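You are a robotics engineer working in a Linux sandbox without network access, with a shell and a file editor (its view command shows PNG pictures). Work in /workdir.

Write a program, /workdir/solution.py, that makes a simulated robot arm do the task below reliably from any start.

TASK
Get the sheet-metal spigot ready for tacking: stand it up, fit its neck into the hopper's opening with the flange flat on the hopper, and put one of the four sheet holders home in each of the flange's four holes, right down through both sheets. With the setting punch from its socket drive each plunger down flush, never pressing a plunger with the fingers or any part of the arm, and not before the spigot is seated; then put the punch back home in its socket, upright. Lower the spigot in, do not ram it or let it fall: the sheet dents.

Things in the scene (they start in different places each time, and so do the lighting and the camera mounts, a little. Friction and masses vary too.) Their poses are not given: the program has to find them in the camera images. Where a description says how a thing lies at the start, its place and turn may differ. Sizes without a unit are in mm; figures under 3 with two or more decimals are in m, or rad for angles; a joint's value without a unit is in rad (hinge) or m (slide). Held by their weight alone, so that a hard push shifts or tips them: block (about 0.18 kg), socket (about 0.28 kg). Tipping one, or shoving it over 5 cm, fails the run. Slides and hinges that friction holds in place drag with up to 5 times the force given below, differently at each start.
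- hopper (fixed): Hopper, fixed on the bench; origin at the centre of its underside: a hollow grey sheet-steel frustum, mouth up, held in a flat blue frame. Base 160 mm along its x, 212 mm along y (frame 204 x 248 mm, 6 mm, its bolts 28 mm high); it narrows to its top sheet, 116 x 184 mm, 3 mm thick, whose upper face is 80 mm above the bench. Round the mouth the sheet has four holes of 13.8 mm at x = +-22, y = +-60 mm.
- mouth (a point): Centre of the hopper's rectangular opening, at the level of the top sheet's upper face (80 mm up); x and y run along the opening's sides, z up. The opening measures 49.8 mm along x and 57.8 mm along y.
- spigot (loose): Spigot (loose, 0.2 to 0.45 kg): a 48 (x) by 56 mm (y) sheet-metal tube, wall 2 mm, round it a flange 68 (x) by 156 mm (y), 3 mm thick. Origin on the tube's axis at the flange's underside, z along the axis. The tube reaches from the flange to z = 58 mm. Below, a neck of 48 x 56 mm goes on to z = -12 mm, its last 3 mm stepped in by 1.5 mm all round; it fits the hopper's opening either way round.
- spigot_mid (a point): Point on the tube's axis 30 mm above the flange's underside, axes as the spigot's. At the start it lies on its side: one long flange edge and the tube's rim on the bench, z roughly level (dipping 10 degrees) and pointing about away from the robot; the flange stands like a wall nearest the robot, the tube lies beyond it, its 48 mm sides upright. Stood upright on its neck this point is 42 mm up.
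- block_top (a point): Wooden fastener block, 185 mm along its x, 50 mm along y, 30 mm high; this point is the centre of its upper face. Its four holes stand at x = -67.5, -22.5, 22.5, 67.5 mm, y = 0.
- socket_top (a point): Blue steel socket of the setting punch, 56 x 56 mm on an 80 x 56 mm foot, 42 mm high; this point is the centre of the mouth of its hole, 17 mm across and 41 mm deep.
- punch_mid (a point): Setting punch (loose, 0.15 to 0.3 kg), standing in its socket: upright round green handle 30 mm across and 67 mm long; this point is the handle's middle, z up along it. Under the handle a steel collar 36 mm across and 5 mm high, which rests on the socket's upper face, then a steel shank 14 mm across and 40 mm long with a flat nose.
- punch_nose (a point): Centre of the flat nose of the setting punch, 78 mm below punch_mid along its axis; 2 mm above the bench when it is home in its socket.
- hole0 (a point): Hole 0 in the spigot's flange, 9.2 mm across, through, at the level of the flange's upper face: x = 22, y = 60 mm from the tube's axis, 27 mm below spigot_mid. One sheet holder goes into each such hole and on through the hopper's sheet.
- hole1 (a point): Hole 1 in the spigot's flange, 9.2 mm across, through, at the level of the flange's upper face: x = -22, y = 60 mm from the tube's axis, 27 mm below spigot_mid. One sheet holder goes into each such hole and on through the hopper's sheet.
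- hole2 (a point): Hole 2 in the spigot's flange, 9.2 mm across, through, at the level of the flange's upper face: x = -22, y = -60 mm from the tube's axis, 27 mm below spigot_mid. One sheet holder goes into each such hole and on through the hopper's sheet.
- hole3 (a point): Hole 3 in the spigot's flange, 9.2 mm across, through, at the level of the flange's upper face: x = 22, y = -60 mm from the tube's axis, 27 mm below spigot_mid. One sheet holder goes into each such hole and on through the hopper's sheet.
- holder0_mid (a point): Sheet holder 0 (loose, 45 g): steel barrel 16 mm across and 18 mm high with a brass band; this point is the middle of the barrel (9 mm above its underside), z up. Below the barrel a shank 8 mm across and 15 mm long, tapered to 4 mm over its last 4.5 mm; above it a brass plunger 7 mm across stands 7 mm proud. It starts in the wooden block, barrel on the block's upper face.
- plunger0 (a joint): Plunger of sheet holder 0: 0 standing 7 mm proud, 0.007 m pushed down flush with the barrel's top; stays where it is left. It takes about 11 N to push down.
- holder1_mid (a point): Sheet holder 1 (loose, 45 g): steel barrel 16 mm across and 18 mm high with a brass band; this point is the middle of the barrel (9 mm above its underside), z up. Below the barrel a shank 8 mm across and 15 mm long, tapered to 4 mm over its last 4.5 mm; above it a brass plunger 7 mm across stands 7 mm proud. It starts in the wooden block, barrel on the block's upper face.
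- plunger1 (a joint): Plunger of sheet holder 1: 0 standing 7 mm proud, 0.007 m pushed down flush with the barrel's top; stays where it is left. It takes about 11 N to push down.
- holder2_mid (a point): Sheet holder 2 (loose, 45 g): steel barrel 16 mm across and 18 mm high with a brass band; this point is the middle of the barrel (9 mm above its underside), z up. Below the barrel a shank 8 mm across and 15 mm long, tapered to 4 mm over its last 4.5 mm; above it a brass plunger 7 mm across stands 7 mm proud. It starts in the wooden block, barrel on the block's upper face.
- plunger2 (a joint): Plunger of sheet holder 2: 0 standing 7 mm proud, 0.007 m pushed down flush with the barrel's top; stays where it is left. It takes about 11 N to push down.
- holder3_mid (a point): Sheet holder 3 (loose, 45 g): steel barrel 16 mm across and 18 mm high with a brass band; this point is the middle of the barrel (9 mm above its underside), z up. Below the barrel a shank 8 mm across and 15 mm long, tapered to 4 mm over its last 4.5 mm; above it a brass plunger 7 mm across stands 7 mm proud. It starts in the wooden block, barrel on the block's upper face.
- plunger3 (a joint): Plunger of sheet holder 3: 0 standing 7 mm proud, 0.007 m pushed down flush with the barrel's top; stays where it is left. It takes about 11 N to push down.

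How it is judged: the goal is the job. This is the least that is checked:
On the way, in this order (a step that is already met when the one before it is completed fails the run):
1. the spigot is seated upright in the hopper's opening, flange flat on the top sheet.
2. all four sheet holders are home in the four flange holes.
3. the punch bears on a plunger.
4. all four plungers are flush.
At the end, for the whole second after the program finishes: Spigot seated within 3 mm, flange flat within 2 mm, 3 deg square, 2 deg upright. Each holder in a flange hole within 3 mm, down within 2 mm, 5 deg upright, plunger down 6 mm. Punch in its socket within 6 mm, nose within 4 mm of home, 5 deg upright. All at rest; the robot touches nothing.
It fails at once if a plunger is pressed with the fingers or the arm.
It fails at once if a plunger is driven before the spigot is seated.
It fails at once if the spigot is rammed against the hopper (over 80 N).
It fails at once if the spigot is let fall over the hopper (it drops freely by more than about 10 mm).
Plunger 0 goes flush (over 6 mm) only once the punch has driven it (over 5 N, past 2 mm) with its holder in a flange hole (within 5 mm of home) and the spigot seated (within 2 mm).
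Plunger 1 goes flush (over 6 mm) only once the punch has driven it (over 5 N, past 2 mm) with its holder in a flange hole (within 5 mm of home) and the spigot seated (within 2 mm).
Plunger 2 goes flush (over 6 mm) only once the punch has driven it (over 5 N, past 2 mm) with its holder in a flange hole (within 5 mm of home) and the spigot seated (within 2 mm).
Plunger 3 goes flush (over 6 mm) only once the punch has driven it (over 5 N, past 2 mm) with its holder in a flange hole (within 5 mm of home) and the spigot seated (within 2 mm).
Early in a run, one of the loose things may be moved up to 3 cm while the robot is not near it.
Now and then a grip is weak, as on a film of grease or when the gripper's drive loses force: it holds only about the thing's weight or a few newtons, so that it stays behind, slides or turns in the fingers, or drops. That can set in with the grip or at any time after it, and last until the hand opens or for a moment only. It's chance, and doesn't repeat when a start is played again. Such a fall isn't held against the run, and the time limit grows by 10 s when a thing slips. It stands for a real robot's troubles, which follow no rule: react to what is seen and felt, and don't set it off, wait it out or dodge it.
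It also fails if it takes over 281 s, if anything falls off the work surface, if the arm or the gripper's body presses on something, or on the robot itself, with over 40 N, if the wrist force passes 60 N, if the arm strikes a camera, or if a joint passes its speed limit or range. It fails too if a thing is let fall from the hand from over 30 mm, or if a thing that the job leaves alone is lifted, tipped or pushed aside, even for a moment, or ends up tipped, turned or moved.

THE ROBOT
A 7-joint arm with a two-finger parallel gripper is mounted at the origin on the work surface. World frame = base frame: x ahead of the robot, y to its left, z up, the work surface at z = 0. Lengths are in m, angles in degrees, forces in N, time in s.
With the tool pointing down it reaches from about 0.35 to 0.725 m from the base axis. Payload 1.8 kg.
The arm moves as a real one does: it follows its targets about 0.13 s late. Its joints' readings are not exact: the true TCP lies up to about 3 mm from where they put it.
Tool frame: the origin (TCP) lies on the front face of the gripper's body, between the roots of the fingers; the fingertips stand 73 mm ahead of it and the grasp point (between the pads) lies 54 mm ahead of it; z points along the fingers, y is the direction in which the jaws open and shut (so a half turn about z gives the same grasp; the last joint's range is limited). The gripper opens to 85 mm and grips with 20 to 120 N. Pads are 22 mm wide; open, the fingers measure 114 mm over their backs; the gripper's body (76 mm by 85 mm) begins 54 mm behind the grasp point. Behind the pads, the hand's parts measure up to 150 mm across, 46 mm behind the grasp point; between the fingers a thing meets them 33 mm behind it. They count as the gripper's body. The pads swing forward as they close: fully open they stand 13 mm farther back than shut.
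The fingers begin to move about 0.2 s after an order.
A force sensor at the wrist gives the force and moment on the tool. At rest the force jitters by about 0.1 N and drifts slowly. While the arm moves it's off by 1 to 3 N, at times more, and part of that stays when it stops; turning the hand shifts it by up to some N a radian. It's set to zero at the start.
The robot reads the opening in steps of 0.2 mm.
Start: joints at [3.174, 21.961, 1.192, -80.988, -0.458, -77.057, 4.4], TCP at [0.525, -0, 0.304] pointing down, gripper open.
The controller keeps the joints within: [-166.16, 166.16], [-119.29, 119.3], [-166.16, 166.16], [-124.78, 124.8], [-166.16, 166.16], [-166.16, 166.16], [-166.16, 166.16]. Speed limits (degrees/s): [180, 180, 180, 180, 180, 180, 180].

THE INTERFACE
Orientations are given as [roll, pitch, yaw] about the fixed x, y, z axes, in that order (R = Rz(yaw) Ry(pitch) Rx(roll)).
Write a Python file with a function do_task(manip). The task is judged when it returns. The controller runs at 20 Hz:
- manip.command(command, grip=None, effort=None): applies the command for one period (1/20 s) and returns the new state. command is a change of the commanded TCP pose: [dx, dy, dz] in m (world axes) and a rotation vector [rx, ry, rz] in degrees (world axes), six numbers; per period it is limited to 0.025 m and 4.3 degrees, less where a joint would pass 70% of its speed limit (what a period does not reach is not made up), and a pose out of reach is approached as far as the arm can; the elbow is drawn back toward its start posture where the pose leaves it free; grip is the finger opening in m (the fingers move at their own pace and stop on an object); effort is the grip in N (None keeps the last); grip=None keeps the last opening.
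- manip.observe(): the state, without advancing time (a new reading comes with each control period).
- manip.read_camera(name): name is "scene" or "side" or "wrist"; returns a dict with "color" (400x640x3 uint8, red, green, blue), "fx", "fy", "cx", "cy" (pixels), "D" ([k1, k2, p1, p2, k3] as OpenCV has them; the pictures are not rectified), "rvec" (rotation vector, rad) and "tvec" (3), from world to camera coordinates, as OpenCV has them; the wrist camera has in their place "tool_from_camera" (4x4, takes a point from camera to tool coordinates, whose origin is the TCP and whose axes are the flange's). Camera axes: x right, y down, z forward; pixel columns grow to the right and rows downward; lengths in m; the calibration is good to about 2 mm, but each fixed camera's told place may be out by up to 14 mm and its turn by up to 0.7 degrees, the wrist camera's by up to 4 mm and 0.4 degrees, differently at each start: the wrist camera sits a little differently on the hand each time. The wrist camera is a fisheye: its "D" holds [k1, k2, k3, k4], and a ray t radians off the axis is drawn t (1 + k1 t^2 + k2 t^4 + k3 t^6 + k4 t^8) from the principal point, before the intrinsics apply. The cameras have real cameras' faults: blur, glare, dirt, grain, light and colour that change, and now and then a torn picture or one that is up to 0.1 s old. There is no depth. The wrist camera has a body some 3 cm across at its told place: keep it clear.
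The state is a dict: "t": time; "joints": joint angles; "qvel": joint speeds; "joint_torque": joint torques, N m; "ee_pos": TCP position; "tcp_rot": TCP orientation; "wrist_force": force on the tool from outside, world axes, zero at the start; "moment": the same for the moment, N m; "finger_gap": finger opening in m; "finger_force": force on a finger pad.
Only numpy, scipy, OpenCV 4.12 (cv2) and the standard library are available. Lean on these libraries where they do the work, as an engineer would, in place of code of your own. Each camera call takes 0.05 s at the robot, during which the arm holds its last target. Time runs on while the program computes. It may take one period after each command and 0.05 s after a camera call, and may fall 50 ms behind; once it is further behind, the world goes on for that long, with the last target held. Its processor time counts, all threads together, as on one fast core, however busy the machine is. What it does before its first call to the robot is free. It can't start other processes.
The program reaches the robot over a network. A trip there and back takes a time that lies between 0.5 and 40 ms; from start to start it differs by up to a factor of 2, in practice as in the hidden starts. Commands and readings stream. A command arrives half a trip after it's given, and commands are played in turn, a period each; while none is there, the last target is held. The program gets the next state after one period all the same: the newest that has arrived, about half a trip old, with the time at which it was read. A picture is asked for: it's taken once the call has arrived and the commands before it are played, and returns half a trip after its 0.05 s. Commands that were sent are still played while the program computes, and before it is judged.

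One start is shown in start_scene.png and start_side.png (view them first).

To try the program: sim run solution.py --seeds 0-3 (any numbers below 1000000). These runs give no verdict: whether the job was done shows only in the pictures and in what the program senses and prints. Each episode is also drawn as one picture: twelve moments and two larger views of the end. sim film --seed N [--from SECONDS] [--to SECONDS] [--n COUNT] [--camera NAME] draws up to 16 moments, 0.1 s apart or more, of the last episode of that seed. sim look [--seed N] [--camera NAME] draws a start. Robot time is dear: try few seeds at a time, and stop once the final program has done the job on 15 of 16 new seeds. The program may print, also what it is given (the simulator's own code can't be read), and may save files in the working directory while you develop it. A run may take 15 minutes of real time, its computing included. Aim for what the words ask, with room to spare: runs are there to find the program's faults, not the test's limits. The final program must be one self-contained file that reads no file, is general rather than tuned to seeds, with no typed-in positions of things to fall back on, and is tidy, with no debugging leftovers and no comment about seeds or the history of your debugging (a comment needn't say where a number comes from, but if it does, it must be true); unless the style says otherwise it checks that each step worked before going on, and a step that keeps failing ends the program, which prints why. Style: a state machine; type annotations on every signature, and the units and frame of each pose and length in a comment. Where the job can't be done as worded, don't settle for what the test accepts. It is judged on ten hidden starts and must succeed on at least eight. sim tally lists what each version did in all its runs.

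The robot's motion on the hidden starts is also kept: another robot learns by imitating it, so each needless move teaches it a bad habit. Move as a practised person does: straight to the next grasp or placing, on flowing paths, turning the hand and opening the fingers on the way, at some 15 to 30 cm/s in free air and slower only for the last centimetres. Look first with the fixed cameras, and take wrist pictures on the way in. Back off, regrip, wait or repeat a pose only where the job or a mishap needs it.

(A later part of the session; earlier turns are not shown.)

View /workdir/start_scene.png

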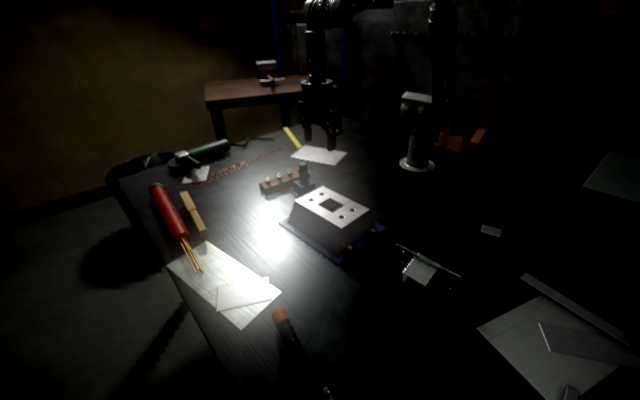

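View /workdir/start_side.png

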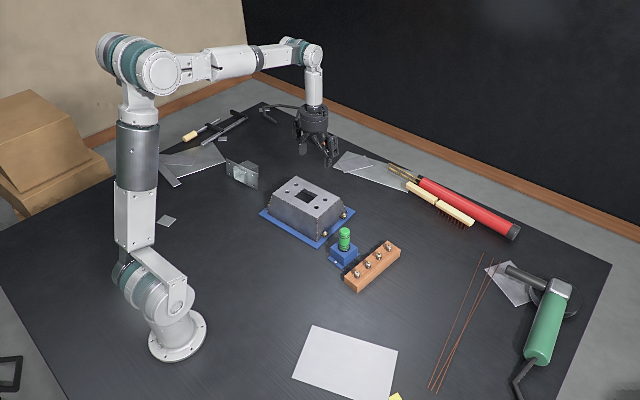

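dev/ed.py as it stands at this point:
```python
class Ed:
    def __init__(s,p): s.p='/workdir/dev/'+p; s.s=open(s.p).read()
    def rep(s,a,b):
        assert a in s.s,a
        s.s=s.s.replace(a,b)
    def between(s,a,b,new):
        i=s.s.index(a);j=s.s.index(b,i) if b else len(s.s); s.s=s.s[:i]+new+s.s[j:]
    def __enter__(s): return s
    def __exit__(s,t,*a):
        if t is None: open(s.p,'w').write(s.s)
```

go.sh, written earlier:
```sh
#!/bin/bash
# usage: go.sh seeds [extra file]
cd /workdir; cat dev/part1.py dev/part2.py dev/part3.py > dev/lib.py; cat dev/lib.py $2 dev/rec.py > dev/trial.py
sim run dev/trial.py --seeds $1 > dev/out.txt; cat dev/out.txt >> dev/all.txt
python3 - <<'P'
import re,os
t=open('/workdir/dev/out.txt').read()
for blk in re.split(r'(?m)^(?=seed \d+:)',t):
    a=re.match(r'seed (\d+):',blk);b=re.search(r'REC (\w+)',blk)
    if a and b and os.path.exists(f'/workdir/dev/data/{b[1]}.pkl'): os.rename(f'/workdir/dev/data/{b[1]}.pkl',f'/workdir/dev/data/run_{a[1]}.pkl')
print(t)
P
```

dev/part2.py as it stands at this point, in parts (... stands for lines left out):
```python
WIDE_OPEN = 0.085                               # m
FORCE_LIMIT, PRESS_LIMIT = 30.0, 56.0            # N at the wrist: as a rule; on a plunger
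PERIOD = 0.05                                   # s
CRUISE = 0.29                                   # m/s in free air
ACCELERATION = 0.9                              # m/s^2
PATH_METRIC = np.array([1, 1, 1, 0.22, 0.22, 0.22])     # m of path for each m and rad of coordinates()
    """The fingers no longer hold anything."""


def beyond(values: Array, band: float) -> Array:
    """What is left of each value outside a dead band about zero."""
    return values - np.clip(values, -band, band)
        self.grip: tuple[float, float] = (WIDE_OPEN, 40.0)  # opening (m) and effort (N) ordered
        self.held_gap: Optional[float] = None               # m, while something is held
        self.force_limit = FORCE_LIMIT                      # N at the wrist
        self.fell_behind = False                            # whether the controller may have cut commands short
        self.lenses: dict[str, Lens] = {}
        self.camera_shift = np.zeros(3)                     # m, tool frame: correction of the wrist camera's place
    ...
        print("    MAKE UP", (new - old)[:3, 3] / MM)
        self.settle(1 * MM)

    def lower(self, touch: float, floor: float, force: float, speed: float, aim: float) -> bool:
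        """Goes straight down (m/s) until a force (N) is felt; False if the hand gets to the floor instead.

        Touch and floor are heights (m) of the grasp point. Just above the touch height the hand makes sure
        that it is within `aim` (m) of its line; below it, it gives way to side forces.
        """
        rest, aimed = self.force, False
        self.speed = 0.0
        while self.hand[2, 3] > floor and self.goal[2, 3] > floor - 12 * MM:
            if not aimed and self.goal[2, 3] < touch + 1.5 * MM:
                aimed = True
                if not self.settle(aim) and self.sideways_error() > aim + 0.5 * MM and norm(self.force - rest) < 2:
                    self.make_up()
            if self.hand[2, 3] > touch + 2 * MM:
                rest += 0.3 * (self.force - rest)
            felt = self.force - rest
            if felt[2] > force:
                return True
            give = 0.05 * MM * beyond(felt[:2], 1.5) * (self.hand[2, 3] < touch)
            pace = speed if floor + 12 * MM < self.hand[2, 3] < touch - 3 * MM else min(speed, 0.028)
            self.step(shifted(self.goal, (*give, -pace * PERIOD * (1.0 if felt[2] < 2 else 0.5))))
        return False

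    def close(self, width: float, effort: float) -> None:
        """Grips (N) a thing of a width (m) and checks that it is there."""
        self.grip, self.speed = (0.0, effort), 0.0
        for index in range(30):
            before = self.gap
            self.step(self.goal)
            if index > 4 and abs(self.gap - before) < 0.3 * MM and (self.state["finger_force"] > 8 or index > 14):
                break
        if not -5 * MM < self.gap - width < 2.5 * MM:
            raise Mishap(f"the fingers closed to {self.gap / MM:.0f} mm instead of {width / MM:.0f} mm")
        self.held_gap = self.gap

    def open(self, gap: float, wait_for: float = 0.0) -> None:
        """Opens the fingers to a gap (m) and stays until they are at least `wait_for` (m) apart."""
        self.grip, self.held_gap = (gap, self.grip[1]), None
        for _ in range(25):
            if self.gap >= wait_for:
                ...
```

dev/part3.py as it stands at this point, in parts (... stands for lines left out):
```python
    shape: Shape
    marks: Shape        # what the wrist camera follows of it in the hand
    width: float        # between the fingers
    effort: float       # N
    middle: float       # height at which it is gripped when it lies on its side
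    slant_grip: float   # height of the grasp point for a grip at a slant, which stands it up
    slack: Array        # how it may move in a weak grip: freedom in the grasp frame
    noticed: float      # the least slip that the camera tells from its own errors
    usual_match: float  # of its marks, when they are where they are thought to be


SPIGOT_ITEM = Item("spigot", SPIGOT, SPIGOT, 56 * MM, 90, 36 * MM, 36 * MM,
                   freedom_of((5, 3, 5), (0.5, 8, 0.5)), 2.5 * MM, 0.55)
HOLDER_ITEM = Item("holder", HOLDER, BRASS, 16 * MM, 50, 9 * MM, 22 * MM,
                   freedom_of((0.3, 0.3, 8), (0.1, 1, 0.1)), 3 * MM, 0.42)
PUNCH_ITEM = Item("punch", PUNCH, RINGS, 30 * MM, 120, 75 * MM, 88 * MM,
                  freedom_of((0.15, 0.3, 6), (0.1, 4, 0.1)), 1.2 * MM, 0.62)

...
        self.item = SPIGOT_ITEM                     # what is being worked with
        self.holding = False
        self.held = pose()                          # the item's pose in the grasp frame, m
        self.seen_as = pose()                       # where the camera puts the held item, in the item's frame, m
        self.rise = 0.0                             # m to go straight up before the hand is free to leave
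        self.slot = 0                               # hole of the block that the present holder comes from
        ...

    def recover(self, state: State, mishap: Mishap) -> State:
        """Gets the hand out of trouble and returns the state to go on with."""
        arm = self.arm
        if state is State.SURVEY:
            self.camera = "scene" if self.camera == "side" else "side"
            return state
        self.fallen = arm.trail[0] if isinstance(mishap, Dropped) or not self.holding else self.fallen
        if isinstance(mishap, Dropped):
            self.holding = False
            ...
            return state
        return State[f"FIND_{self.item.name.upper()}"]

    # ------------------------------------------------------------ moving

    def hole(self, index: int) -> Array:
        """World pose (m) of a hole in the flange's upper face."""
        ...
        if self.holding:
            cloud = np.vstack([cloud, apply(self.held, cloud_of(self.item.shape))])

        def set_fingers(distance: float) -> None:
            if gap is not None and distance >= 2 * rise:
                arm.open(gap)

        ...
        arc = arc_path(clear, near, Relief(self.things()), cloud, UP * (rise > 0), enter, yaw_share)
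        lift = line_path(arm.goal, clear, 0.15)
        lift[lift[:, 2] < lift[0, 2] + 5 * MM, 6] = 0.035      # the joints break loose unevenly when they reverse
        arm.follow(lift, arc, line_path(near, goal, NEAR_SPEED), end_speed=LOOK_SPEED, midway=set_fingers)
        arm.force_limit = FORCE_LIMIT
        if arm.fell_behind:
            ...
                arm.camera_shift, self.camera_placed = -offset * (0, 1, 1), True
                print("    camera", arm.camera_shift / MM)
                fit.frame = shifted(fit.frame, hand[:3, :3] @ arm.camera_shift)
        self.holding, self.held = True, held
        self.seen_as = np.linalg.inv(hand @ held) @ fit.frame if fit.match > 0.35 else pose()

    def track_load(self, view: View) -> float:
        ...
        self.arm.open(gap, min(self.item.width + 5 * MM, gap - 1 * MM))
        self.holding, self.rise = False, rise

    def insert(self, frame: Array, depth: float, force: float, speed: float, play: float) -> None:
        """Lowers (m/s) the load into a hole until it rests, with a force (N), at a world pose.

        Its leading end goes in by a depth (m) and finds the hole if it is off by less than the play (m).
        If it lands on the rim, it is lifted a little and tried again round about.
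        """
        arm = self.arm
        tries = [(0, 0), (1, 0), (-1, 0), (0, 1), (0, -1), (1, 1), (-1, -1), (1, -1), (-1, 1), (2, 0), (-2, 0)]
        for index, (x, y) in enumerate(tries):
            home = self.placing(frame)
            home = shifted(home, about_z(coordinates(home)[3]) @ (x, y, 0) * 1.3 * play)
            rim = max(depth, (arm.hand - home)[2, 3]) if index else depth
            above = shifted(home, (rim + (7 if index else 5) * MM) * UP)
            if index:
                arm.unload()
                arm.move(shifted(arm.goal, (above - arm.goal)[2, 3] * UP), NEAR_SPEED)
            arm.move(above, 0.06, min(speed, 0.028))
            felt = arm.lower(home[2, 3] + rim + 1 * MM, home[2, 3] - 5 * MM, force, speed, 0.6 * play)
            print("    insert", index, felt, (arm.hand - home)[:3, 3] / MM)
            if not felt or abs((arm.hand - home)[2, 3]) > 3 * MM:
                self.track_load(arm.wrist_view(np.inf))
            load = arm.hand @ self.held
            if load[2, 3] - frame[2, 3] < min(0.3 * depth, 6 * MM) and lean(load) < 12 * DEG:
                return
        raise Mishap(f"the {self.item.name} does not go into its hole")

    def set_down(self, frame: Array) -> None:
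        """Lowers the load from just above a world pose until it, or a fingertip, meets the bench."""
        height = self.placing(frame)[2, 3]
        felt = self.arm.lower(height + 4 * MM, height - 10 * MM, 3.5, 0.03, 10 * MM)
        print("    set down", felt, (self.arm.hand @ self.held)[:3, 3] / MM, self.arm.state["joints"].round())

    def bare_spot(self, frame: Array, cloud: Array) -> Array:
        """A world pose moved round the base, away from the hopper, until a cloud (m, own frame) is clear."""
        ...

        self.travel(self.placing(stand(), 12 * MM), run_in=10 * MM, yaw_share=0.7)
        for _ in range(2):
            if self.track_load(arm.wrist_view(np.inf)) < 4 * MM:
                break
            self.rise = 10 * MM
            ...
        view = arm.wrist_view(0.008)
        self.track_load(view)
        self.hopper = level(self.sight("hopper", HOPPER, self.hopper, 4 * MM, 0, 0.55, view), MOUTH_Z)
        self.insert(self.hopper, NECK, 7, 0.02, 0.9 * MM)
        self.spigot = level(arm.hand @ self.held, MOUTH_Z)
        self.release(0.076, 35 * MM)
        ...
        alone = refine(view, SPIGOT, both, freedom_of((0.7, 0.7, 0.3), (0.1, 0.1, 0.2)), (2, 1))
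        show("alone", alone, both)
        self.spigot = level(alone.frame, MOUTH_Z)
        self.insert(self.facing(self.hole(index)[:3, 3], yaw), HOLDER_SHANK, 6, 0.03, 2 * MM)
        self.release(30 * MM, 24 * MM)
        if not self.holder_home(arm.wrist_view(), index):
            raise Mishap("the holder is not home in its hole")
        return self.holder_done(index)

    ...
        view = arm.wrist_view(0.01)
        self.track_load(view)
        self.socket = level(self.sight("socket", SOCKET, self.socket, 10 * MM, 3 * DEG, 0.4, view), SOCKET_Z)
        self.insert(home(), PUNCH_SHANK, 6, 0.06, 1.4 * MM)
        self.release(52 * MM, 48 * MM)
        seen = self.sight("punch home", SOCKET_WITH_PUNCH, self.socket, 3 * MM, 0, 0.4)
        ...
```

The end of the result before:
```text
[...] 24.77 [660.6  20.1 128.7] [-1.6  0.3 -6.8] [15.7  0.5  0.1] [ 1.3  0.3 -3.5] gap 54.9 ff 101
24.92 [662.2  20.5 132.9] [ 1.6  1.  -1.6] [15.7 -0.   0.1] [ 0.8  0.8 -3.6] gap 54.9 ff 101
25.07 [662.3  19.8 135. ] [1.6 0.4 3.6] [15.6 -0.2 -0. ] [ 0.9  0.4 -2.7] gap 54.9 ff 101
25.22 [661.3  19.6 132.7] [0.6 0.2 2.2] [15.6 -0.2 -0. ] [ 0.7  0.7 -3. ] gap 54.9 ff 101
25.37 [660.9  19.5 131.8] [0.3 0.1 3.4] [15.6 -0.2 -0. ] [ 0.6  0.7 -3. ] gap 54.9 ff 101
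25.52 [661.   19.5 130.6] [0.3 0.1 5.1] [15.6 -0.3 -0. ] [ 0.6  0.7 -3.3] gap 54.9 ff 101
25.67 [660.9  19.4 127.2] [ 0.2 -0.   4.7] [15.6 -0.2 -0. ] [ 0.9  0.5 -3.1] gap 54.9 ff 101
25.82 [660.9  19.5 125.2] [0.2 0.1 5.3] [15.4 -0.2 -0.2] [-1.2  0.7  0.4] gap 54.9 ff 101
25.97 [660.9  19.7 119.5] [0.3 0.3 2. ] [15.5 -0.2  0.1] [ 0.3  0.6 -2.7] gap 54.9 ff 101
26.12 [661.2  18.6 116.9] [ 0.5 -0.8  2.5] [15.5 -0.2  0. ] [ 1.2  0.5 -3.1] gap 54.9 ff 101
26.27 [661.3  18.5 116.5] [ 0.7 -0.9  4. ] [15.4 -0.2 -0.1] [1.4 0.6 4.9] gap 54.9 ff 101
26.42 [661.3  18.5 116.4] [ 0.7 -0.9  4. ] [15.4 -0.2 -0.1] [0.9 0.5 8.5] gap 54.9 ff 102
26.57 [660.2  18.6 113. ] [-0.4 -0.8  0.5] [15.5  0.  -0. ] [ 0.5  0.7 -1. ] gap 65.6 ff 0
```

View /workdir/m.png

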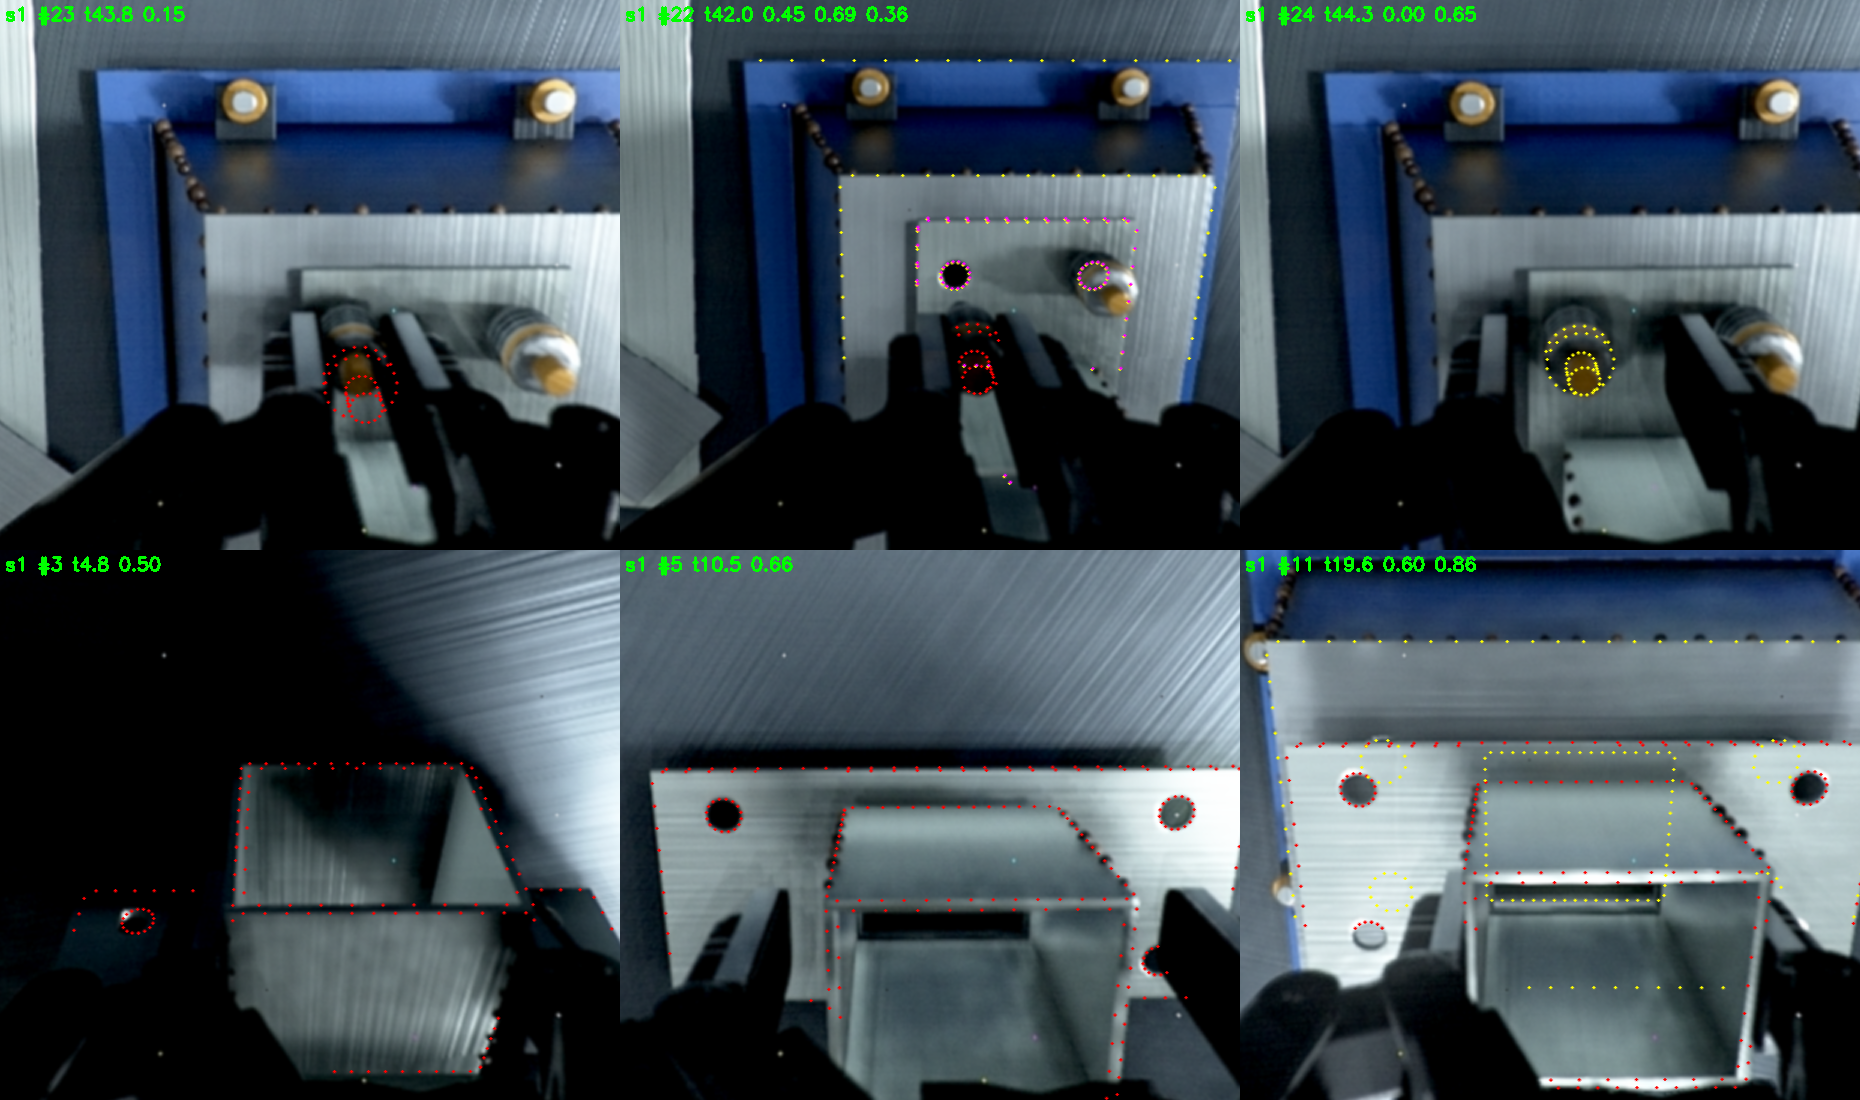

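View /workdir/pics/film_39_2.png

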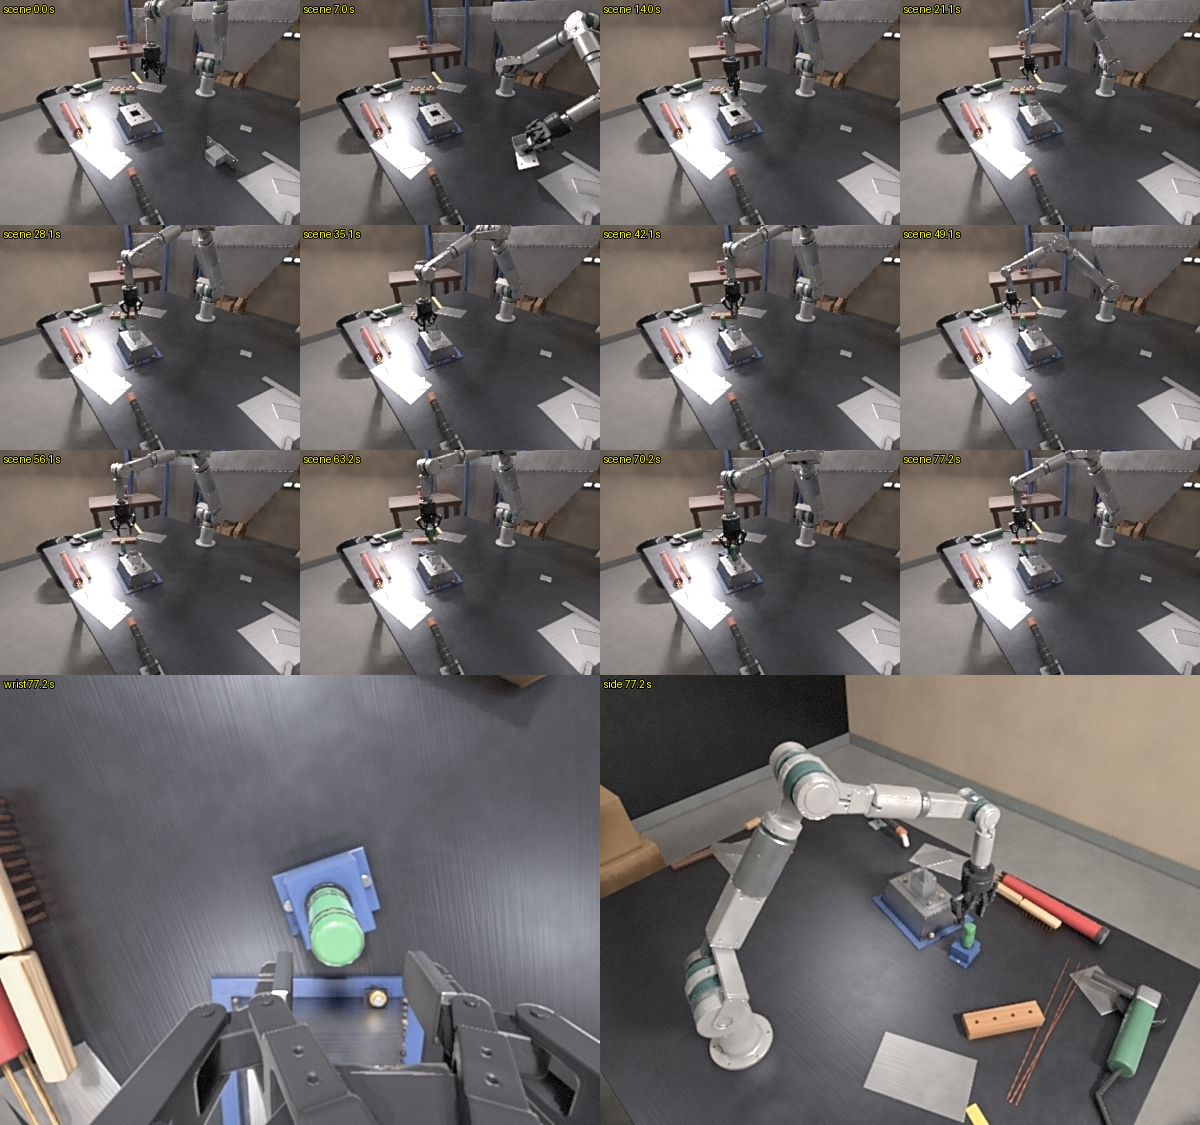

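```bash
cd /workdir/dev && python3 - <<'E'
from ed import Ed
with Ed('part2.py') as e:
    e.between("    def lower(","    def close(",'''    def lower(self, touch: float, floor: float, force: float, speed: float, aim: float) -> bool:
        """Goes straight down (m/s) until a force (N) is felt; False if the hand gets to the floor instead.

        Touch and floor are heights (m) of the grasp point. Above the touch height the hand creeps while it is
        more than `aim` (m) off its line (stopped, it would set off crookedly); below, it gives way to side forces.
        """
        self.speed = 0.0
        if self.hand[2, 3] > touch:
            self.rest = self.force
        while self.hand[2, 3] > floor and self.goal[2, 3] > floor - 12 * MM:
            height = self.hand[2, 3]
            if height > touch + 2 * MM:
                self.rest += 0.3 * (self.force - self.rest)
            felt = self.force - self.rest
            if felt[2] > force:
                return True
            pace = speed if floor + 12 * MM < height < touch - 3 * MM else min(speed, TOUCH_SPEED)
            if height > touch and self.sideways_error() > aim:
                pace = 0.007
            give = 0.05 * MM * beyond(felt[:2], 1.5) * (height < touch)
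            self.step(shifted(self.goal, (*give, -pace * PERIOD * (1.0 if felt[2] < 2 else 0.5))))
        return False

    def feel_in(self, centre: Array, radius: float, force: float) -> bool:
        """After lower() has landed on a rim: slides round a centre (m, world x and y) in circles that widen to a
        radius (m), bearing down with a force (N), until the load sinks in. False if it does not."""
        rim, (x, y) = self.hand[2, 3], centre - self.hand[:2, 3]
        for time in np.arange(0, 3.5, PERIOD):
            angle = np.arctan2(y, x) + 6 * max(time - 0.3, 0)
            wanted = centre + radius * min(1, 0.4 + time / 4) * np.array([np.cos(angle), np.sin(angle)])
            sink = np.clip(0.08 * MM * (force - (self.force - self.rest)[2]), -1 * MM, 1 * MM)
            self.step(shifted(self.goal, (*(0.5 * (wanted - self.goal[:2, 3])), -sink)))
            if self.hand[2, 3] < rim - 1.5 * MM:
                self.step(shifted(self.goal, (self.hand - self.goal)[:3, 3] * (1, 1, 0)))
                return True
        return False

''')
    e.rep("CRUISE = 0.29                                   # m/s in free air","CRUISE, TOUCH_SPEED = 0.29, 0.028               # m/s: in free air; where the load may touch")
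    e.rep("        self.fell_behind = False                            #","        self.rest = self.force                              # N, read in free air before the last descent\n        self.fell_behind = False                            #")
    e.rep('''def beyond(''','''class WeakGrip(Mishap):
    """The fingers have lost their force as the load is about to be lifted."""


def beyond(''')
with Ed('part3.py') as e:
    e.between("        for index, (x, y) in enumerate(tries):","        raise Mishap(f\"the {self.item.name} does not go",'''        for index, (x, y) in enumerate(tries):
            home = self.placing(frame)
            home = shifted(home, about_z(coordinates(home)[3]) @ (x, y, 0) * 1.3 * play)
            rim = max(depth, (arm.hand - home)[2, 3]) if index else depth
            above = shifted(home, (rim + 8 * MM) * UP)
            if index:
                arm.move(shifted(arm.goal, (above - arm.goal)[2, 3] * UP), NEAR_SPEED)
            arm.move(above, 0.06, min(speed, TOUCH_SPEED))
            if index == 2 and not arm.settle(1 * MM):
                arm.make_up()
            descent = (home[2, 3] + rim + 1 * MM, home[2, 3] - 5 * MM, force, speed, 0.6 * play)
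            felt = arm.lower(*descent)
            print("    insert", index, felt, (arm.hand - home)[:3, 3] / MM)
            for _ in range(2 if self.item is SPIGOT_ITEM else 0):     # the neck can land on its end and on its step
                if felt and (arm.hand - home)[2, 3] > 7 * MM and arm.feel_in(home[:2, 3], 4 * MM, force):
                    felt = arm.lower(*descent)
                    print("    felt in", felt, (arm.hand - home)[:3, 3] / MM)
            arm.unload()
            if not felt or abs((arm.hand - home)[2, 3]) > 2.5 * MM:
                self.track_load(arm.wrist_view(np.inf))
            load = arm.hand @ self.held
            if load[2, 3] - frame[2, 3] < min(0.3 * depth, 6 * MM) and lean(load) < 12 * DEG:
                return
''')
    e.rep('''        print("    set down", felt,''','''        self.arm.unload()
        print("    set down", felt,''')
    e.rep('''        def set_fingers(distance: float) -> None:
''','''        def mind_fingers(distance: float) -> None:
            lifting = self.holding and norm((arm.hand - self.taken_from)[:3, 3]) < 5 * MM
            if lifting and distance < 40 * MM and arm.state["finger_force"] < 0.3 * self.item.effort:
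                raise WeakGrip("the grip has gone weak")
''')
    e.rep("midway=set_fingers","midway=mind_fingers")
    e.rep("        self.holding, self.held = True, held\n","        self.holding, self.held, self.taken_from = True, held, arm.goal\n")
    e.rep("        self.seen_as = pose()  ","        self.taken_from = pose()                    # the hand's world pose (m) when it last closed\n        self.seen_as = pose()  ")
    e.rep('''        self.fallen = arm.trail[0] if''','''        if isinstance(mishap, WeakGrip):
            return self.regrip(state)
        self.fallen = arm.trail[0] if''')
    e.rep('''    # ------------------------------------------------------------ moving
''','''    def regrip(self, state: State) -> State:
        """Opens over the load, which has hardly left its place, and grips it afresh."""
        arm, item = self.arm, self.item
        self.holding = False
        arm.open(min(WIDE_OPEN, item.width + 12 * MM))
        arm.step(pose(arm.hand[:3, 3], arm.goal[:3, :3]))
        arm.open(arm.grip[0], item.width + 6 * MM)
        arm.move(self.taken_from, NEAR_SPEED)
        arm.settle(1.2 * MM)
        self.take(self.taken_from @ self.held)
        self.rise = item.shank
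        return state

    # ------------------------------------------------------------ moving
''')
    e.rep("    effort: float       # N\n","    effort: float       # N\n    shank: float        # how far it reaches into its hole\n")
    e.rep("56 * MM, 90, 36","56 * MM, 90, NECK, 36")
    e.rep("16 * MM, 50, 9 * MM","16 * MM, 50, HOLDER_SHANK, 9 * MM")
    e.rep("30 * MM, 120, 75","30 * MM, 120, PUNCH_SHANK, 75")
    e.rep("def insert(self, frame: Array, depth: float, force: float,","def insert(self, frame: Array, force: float,")
    e.rep("Its leading end goes in by a depth (m) and finds","Its leading end finds")
    e.rep('''        arm = self.arm
        tries =''','''        arm, depth = self.arm, self.item.shank
        tries =''')
    e.rep("self.insert(self.hopper, NECK, 7,","self.insert(self.hopper, 7,")
    e.rep("self.insert(home(), PUNCH_SHANK, 6,","self.insert(home(), 6,")
    e.rep('''        self.insert(self.facing(self.hole(index)[:3, 3], yaw), HOLDER_SHANK, 6, 0.03, 2 * MM)
        self.release(30 * MM, 24 * MM)
        if not self.holder_home(arm.wrist_view(), index):
''','''        home = self.facing(self.hole(index)[:3, 3], yaw)
        if arm.gap > 8 * MM:
            self.insert(home, 6, 0.03, 2 * MM)
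        else:       # it has slid until only its plunger is held, which must not be pushed: it drops the last bit
            self.insert(shifted(home, 8 * MM * UP), 2, 0.01, 2 * MM)
        self.release(30 * MM, 24 * MM)
        if not any(self.holder_home(arm.wrist_view(np.inf), index) for _ in range(4)):
''')
    e.rep("if self.track_load(arm.wrist_view(np.inf)) < 4 * MM:","if self.track_load(arm.wrist_view(np.inf)) < 6 * MM:")
E
cat > inject.py <<'E'

# ======== development only: opens the fingers for a moment, to try the recoveries
_PLAN=[__PLAN__]
_inj={'left':0,'seen':{}, 'cur':None,'t0':0}
def _wrap_state(name):
    f=getattr(Job,name)
    def g(self):
        _inj['seen'][name]=_inj['seen'].get(name,0)+1; _inj['cur']=name; _inj['t0']=self.arm.state['t']; return f(self)
    setattr(Job,name,g)
for _s in State:
    if _s is not State.DONE: _wrap_state(_s.name.lower())
_send0=Arm._send
def _send1(self,shift,twist):
    for p in list(_PLAN):
        if p[0]==_inj['cur'] and _inj['seen'][p[0]]==p[1] and self.state['t']-_inj['t0']>p[2] and self.held_gap:
            _PLAN.remove(p); _inj['left']=6; _inj['gap']=self.gap+8*MM; print('INJECT',p,self.hand[:3,3]/MM)
    g=self.grip
    if _inj['left']>0: _inj['left']-=1; self.grip=(_inj['gap'],g[1])
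    _send0(self,shift,twist); self.grip=g
Arm._send=_send1
E
cat > f.sh <<'E'
cut -c1-160 /workdir/dev/out.txt | grep -v "^        \(alone\|block afar\|socket afar\|.* first\|rings\|punch home\)" | awk '/^        load/{ if ($0 ~ /m0\.[0-3]/) print; next} {print}'
E
cd /workdir; dev/go.sh 3-4 >/dev/null; bash dev/f.sh
```

```text
seed 3: ran (73.63 s, 2.39 s of it while the program computed)
  peaks (forces smoothed over 0.04 s; joint_speed as a share of its limit): {'wrist_N': 25.03, 'joint_speed': 0.57}
  printed:
    0.0 SURVEY
        hopper start [-0.2  5.   0.2] [ 0.1  0.1 -0.1] m0.94 n192 p0.80
    0.7 PICK_SPIGOT
        spigot lying [20.8 -2.4 -2.2] [0.1 0.4 0.2] m0.64 n282 p0.00
        taken [ 0.  -1.3 -1.2] [ 0.   0.3 -0. ] m0.58 n135 p0.00
    5.0 STAND_SPIGOT
        set down True [524.4  326.39  10.94] [ 72.  72. -27. -72. -40. -75. 133.]
    10.7 REGRASP_SPIGOT
        spigot standing [ 0.7 -1.6 -0.6] [0.5 0.1 0.1] m0.72 n208 p0.00
        taken [-0.8 -1.4 -0.9] [0.2 0.2 0.1] m0.75 n211 p0.00
        camera [-0.   -1.48 -0.86]
    11.5 SEAT_SPIGOT
        hopper [-0.2  1.9 -0.1] [-0.   0.1  0. ] m0.86 n86 p0.46
        hopper [-0.  -0.1 -0.3] [0.  0.1 0. ] m0.81 n66 p0.48
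        insert 0 True [ 0.77 -0.03  0.36]
        spigot seated [-0.6  0.3  0.4] [ 0.2  0.3 -0.1] m0.63 n222 p0.00
    16.8 PICK_HOLDER
        block [-1.6 -6.5  0.1] [ 0.  -0.   0.2] m0.64 n299 p1.00
        taken [ 0.5  0.3 -0. ] [-0. -0.  0.] m0.46 n35 p1.00
    21.6 SET_HOLDER
        load [-0.   0.  -0.7] [ 0.1  0.  -0. ] m0.38 n34 p1.00
        flange [-0.8 -0.8 -0. ] [-0.   0.  -0.1] m0.78 n129 p0.00
        insert 0 True [ 0.14 -0.08  0.1 ]
        home [ 0.4 -0.2 -2. ] [-0. -0.  0.] m0.39 n60 p1.00
    26.0 PICK_HOLDER
        block [-0.   0.1 -0. ] [ 0.  -0.  -0.1] m0.68 n267 p0.92
        taken [ 0.3  0.4 -0. ] [-0. -0.  0.] m0.54 n34 p1.00
    29.8 SET_HOLDER
        flange [-0.2 -0.5  0. ] [-0.  0. -0.] m0.63 n124 p0.00
        insert 0 True [ 0.07 -0.05  0.08]
        home [ 0.3 -0.4 -1.8] [-0.  0.  0.] m0.44 n60 p1.00
    34.2 PICK_HOLDER
        block [-1.5  1.2 -0.2] [ 0.  -0.  -0.6] m0.70 n248 p1.00
        taken [ 0.4  0.3 -0. ] [-0. -0.  0.] m0.47 n34 p1.00
    37.9 SET_HOLDER
        flange [ 0.6 -0.8 -0.8] [-0.1  0.   0.4] m0.58 n205 p0.00
        insert 0 True [0.08 0.33 0.34]
        home [ 0.2  0.3 -1.1] [-0.  0.  0.] m0.44 n62 p1.00
    42.6 PICK_HOLDER
        block [-1.4  1.2 -0.2] [ 0.1 -0.   0.4] m0.69 n222 p1.00
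        taken [ 0.5 -0.  -0. ] [-0. -0.  0.] m0.47 n34 p1.00
    46.8 SET_HOLDER
        flange [-0.6  0.6 -0.6] [0.1 0.1 0. ] m0.58 n235 p0.00
        insert 0 True [ 0.07 -0.03  0.17]
        home [ 0.5 -0.4 -2.3] [-0.  0.  0.] m0.43 n60 p1.00
    51.5 PICK_PUNCH
        punch [-0.6 -4.5 -0. ] [-0.  -0.   0.5] m0.61 n167 p1.50
        taken [-0.1  0.5  0. ] [-0.1 -0.1  0. ] m0.86 n97 p1.69
    55.4 DRIVE_PLUNGER
        pressed -0.3 stroke 7.2 slide 13 [-3.83  1.72 21.65]
    59.0 DRIVE_PLUNGER
        pressed -0.2 stroke 7.2 slide 13 [-4.21  0.9  24.18]
    61.4 DRIVE_PLUNGER
        pressed -0.2 stroke 7.2 slide 12 [-3.95  0.03 24.09]
    64.3 DRIVE_PLUNGER
        pressed -0.3 stroke 7.2 slide 13 [-4.41  0.01 21.13]
    66.8 STOW_PUNCH
        socket [-1.2  0.7  0. ] [-0.  -0.   0.2] m0.66 n94 p0.61
        insert 0 True [ 0.18 -0.44 -0.05]
    71.6 WITHDRAW
    Done: spigot seated, four holders set, punch home.
    REC rcc7447
seed 4: ran (79.61 s, 2.4 s of it while the program computed)
  peaks (forces smoothed over 0.04 s; joint_speed as a share of its limit): {'wrist_N': 22.02, 'joint_speed': 0.58}
  printed:
    0.0 SURVEY
        hopper start [15.3  6.7 -1.8] [-0.  -0.1  0.2] m0.97 n57 p0.62
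    0.7 PICK_SPIGOT
        spigot lying [-6.5 -3.8 -6.6] [ 0.3  0.4 -0.2] m0.66 n294 p0.00
        taken [-0.9 -1.1 -5.6] [0.3 0.2 0.1] m0.55 n151 p0.00
    4.6 STAND_SPIGOT
        set down True [526.17 273.19   9.33] [ 69.  69. -25. -78. -41. -74. 136.]
    9.9 REGRASP_SPIGOT
        spigot standing [ 0.9 -1.7 -5.3] [0.6 0.2 0.2] m0.67 n230 p0.00
        taken [-1.  -1.  -5.6] [0.2 0.2 0.3] m0.74 n219 p0.00
        camera [-0.   -1.42 -5.56]
    10.8 SEAT_SPIGOT
        hopper [ 0.1  0.5 -0.4] [ 0.   0.1 -0. ] m0.80 n86 p0.62
        hopper [ 0.5  0.1 -0.2] [ 0.   0.1 -0. ] m0.88 n66 p0.50
        insert 0 True [ 0.5  -0.01 -0.27]
        spigot seated [-1.1  0.5  0.2] [0.2 0.5 0.2] m0.59 n216 p0.00
    15.9 PICK_HOLDER
        block [-4.8 -7.  -0.3] [ 0.   0.  -0.1] m0.63 n311 p1.00
        taken [ 0.4 -0.3 -0. ] [-0.  0.  0.] m0.58 n34 p1.00
    20.9 SET_HOLDER
        flange [-1.6 -1.4 -0.2] [0.  0.  0.1] m0.71 n121 p0.00
        insert 0 True [ 0.02 -0.12 -0.27]
        home [ 0.4 -0.6 -1.8] [-0. -0.  0.] m0.53 n60 p1.00
    25.6 PICK_HOLDER
        block [-1.3  0.3 -0.3] [ 0. -0.  0.] m0.64 n277 p1.00
        taken [ 0.2 -0.   0. ] [-0. -0.  0.] m0.61 n33 p1.00
    29.8 SET_HOLDER
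    SET_HOLDER: the grip has gone weak
    29.9 SET_HOLDER
        taken [ 0.3 -0.2 -0. ] [-0.  0.  0.] m0.57 n34 p1.00
    30.8 SET_HOLDER
        flange [-1.2 -2.6 -0.1] [ 0.1 -0.  -0.2] m0.53 n126 p0.00
        insert 0 True [-0.01  0.53 -0.6 ]
        home [ 0.4  0.4 -0.4] [-0. -0.  0.] m0.51 n63 p1.00
    35.8 PICK_HOLDER
        block [-1.6  0.3 -0.3] [ 0. -0.  0.] m0.67 n244 p1.00
        taken [ 0.4 -0.2 -0. ] [-0.  0.  0.] m0.58 n35 p1.00
    39.9 SET_HOLDER
    SET_HOLDER: the grip has gone weak
    40.0 SET_HOLDER
        taken [ 0.2 -0.5 -0. ] [0. 0. 0.] m0.59 n35 p1.00
    40.9 SET_HOLDER
        flange [ 0.8  1.  -0.8] [ 0.  -0.  -0.1] m0.59 n211 p0.00
        insert 0 True [-0.16  0.48  2.27]
        home [ 0.2 -0.5 -0.8] [-0. -0.  0.] m0.49 n63 p1.00
    46.0 PICK_HOLDER
        block [-1.   0.2 -0.3] [ 0. -0.  0.] m0.68 n227 p1.00
        taken [ 0.4 -0.3 -0. ] [-0.  0.  0.] m0.55 n34 p1.00
    50.5 SET_HOLDER
        flange [ 0.1 -0.  -1.3] [ 0.  -0.   0.4] m0.57 n229 p0.00
        insert 0 True [-0.02 -0.13 -0.34]
        home [ 0.5 -0.  -1.6] [-0.  0.  0.] m0.53 n62 p1.00
    55.6 PICK_PUNCH
        punch [-2.4 -5.  -0.1] [0.  0.  2.2] m0.62 n165 p1.52
        taken [0.2 0.7 0. ] [ 0.  0. -0.] m0.87 n97 p1.74
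    60.3 DRIVE_PLUNGER
        pressed -0.4 stroke 7.1 slide 12 [-3.41  1.22 19.59]
    64.0 DRIVE_PLUNGER
        pressed -0.4 stroke 7.4 slide 13 [-3.64  1.09 22.28]
    66.6 DRIVE_PLUNGER
        pressed -0.5 stroke 7.2 slide 13 [-4.16 -0.1  22.1 ]
    69.7 DRIVE_PLUNGER
        pressed -0.6 stroke 7.3 slide 13 [-3.19  2.1  19.63]
    72.2 STOW_PUNCH
        socket [-1.2  1.9 -0. ] [-0.   0.  -0.1] m0.66 n106 p0.52
        insert 0 True [-0.05  0.24 -0.05]
    77.6 WITHDRAW
    Done: spigot seated, four holders set, punch home.
    REC r67d43b
seed 3 drawn, picture: /workdir/pics/film_41_3.png
seed 4 drawn, picture: /workdir/pics/film_41_4.png
2 run
```

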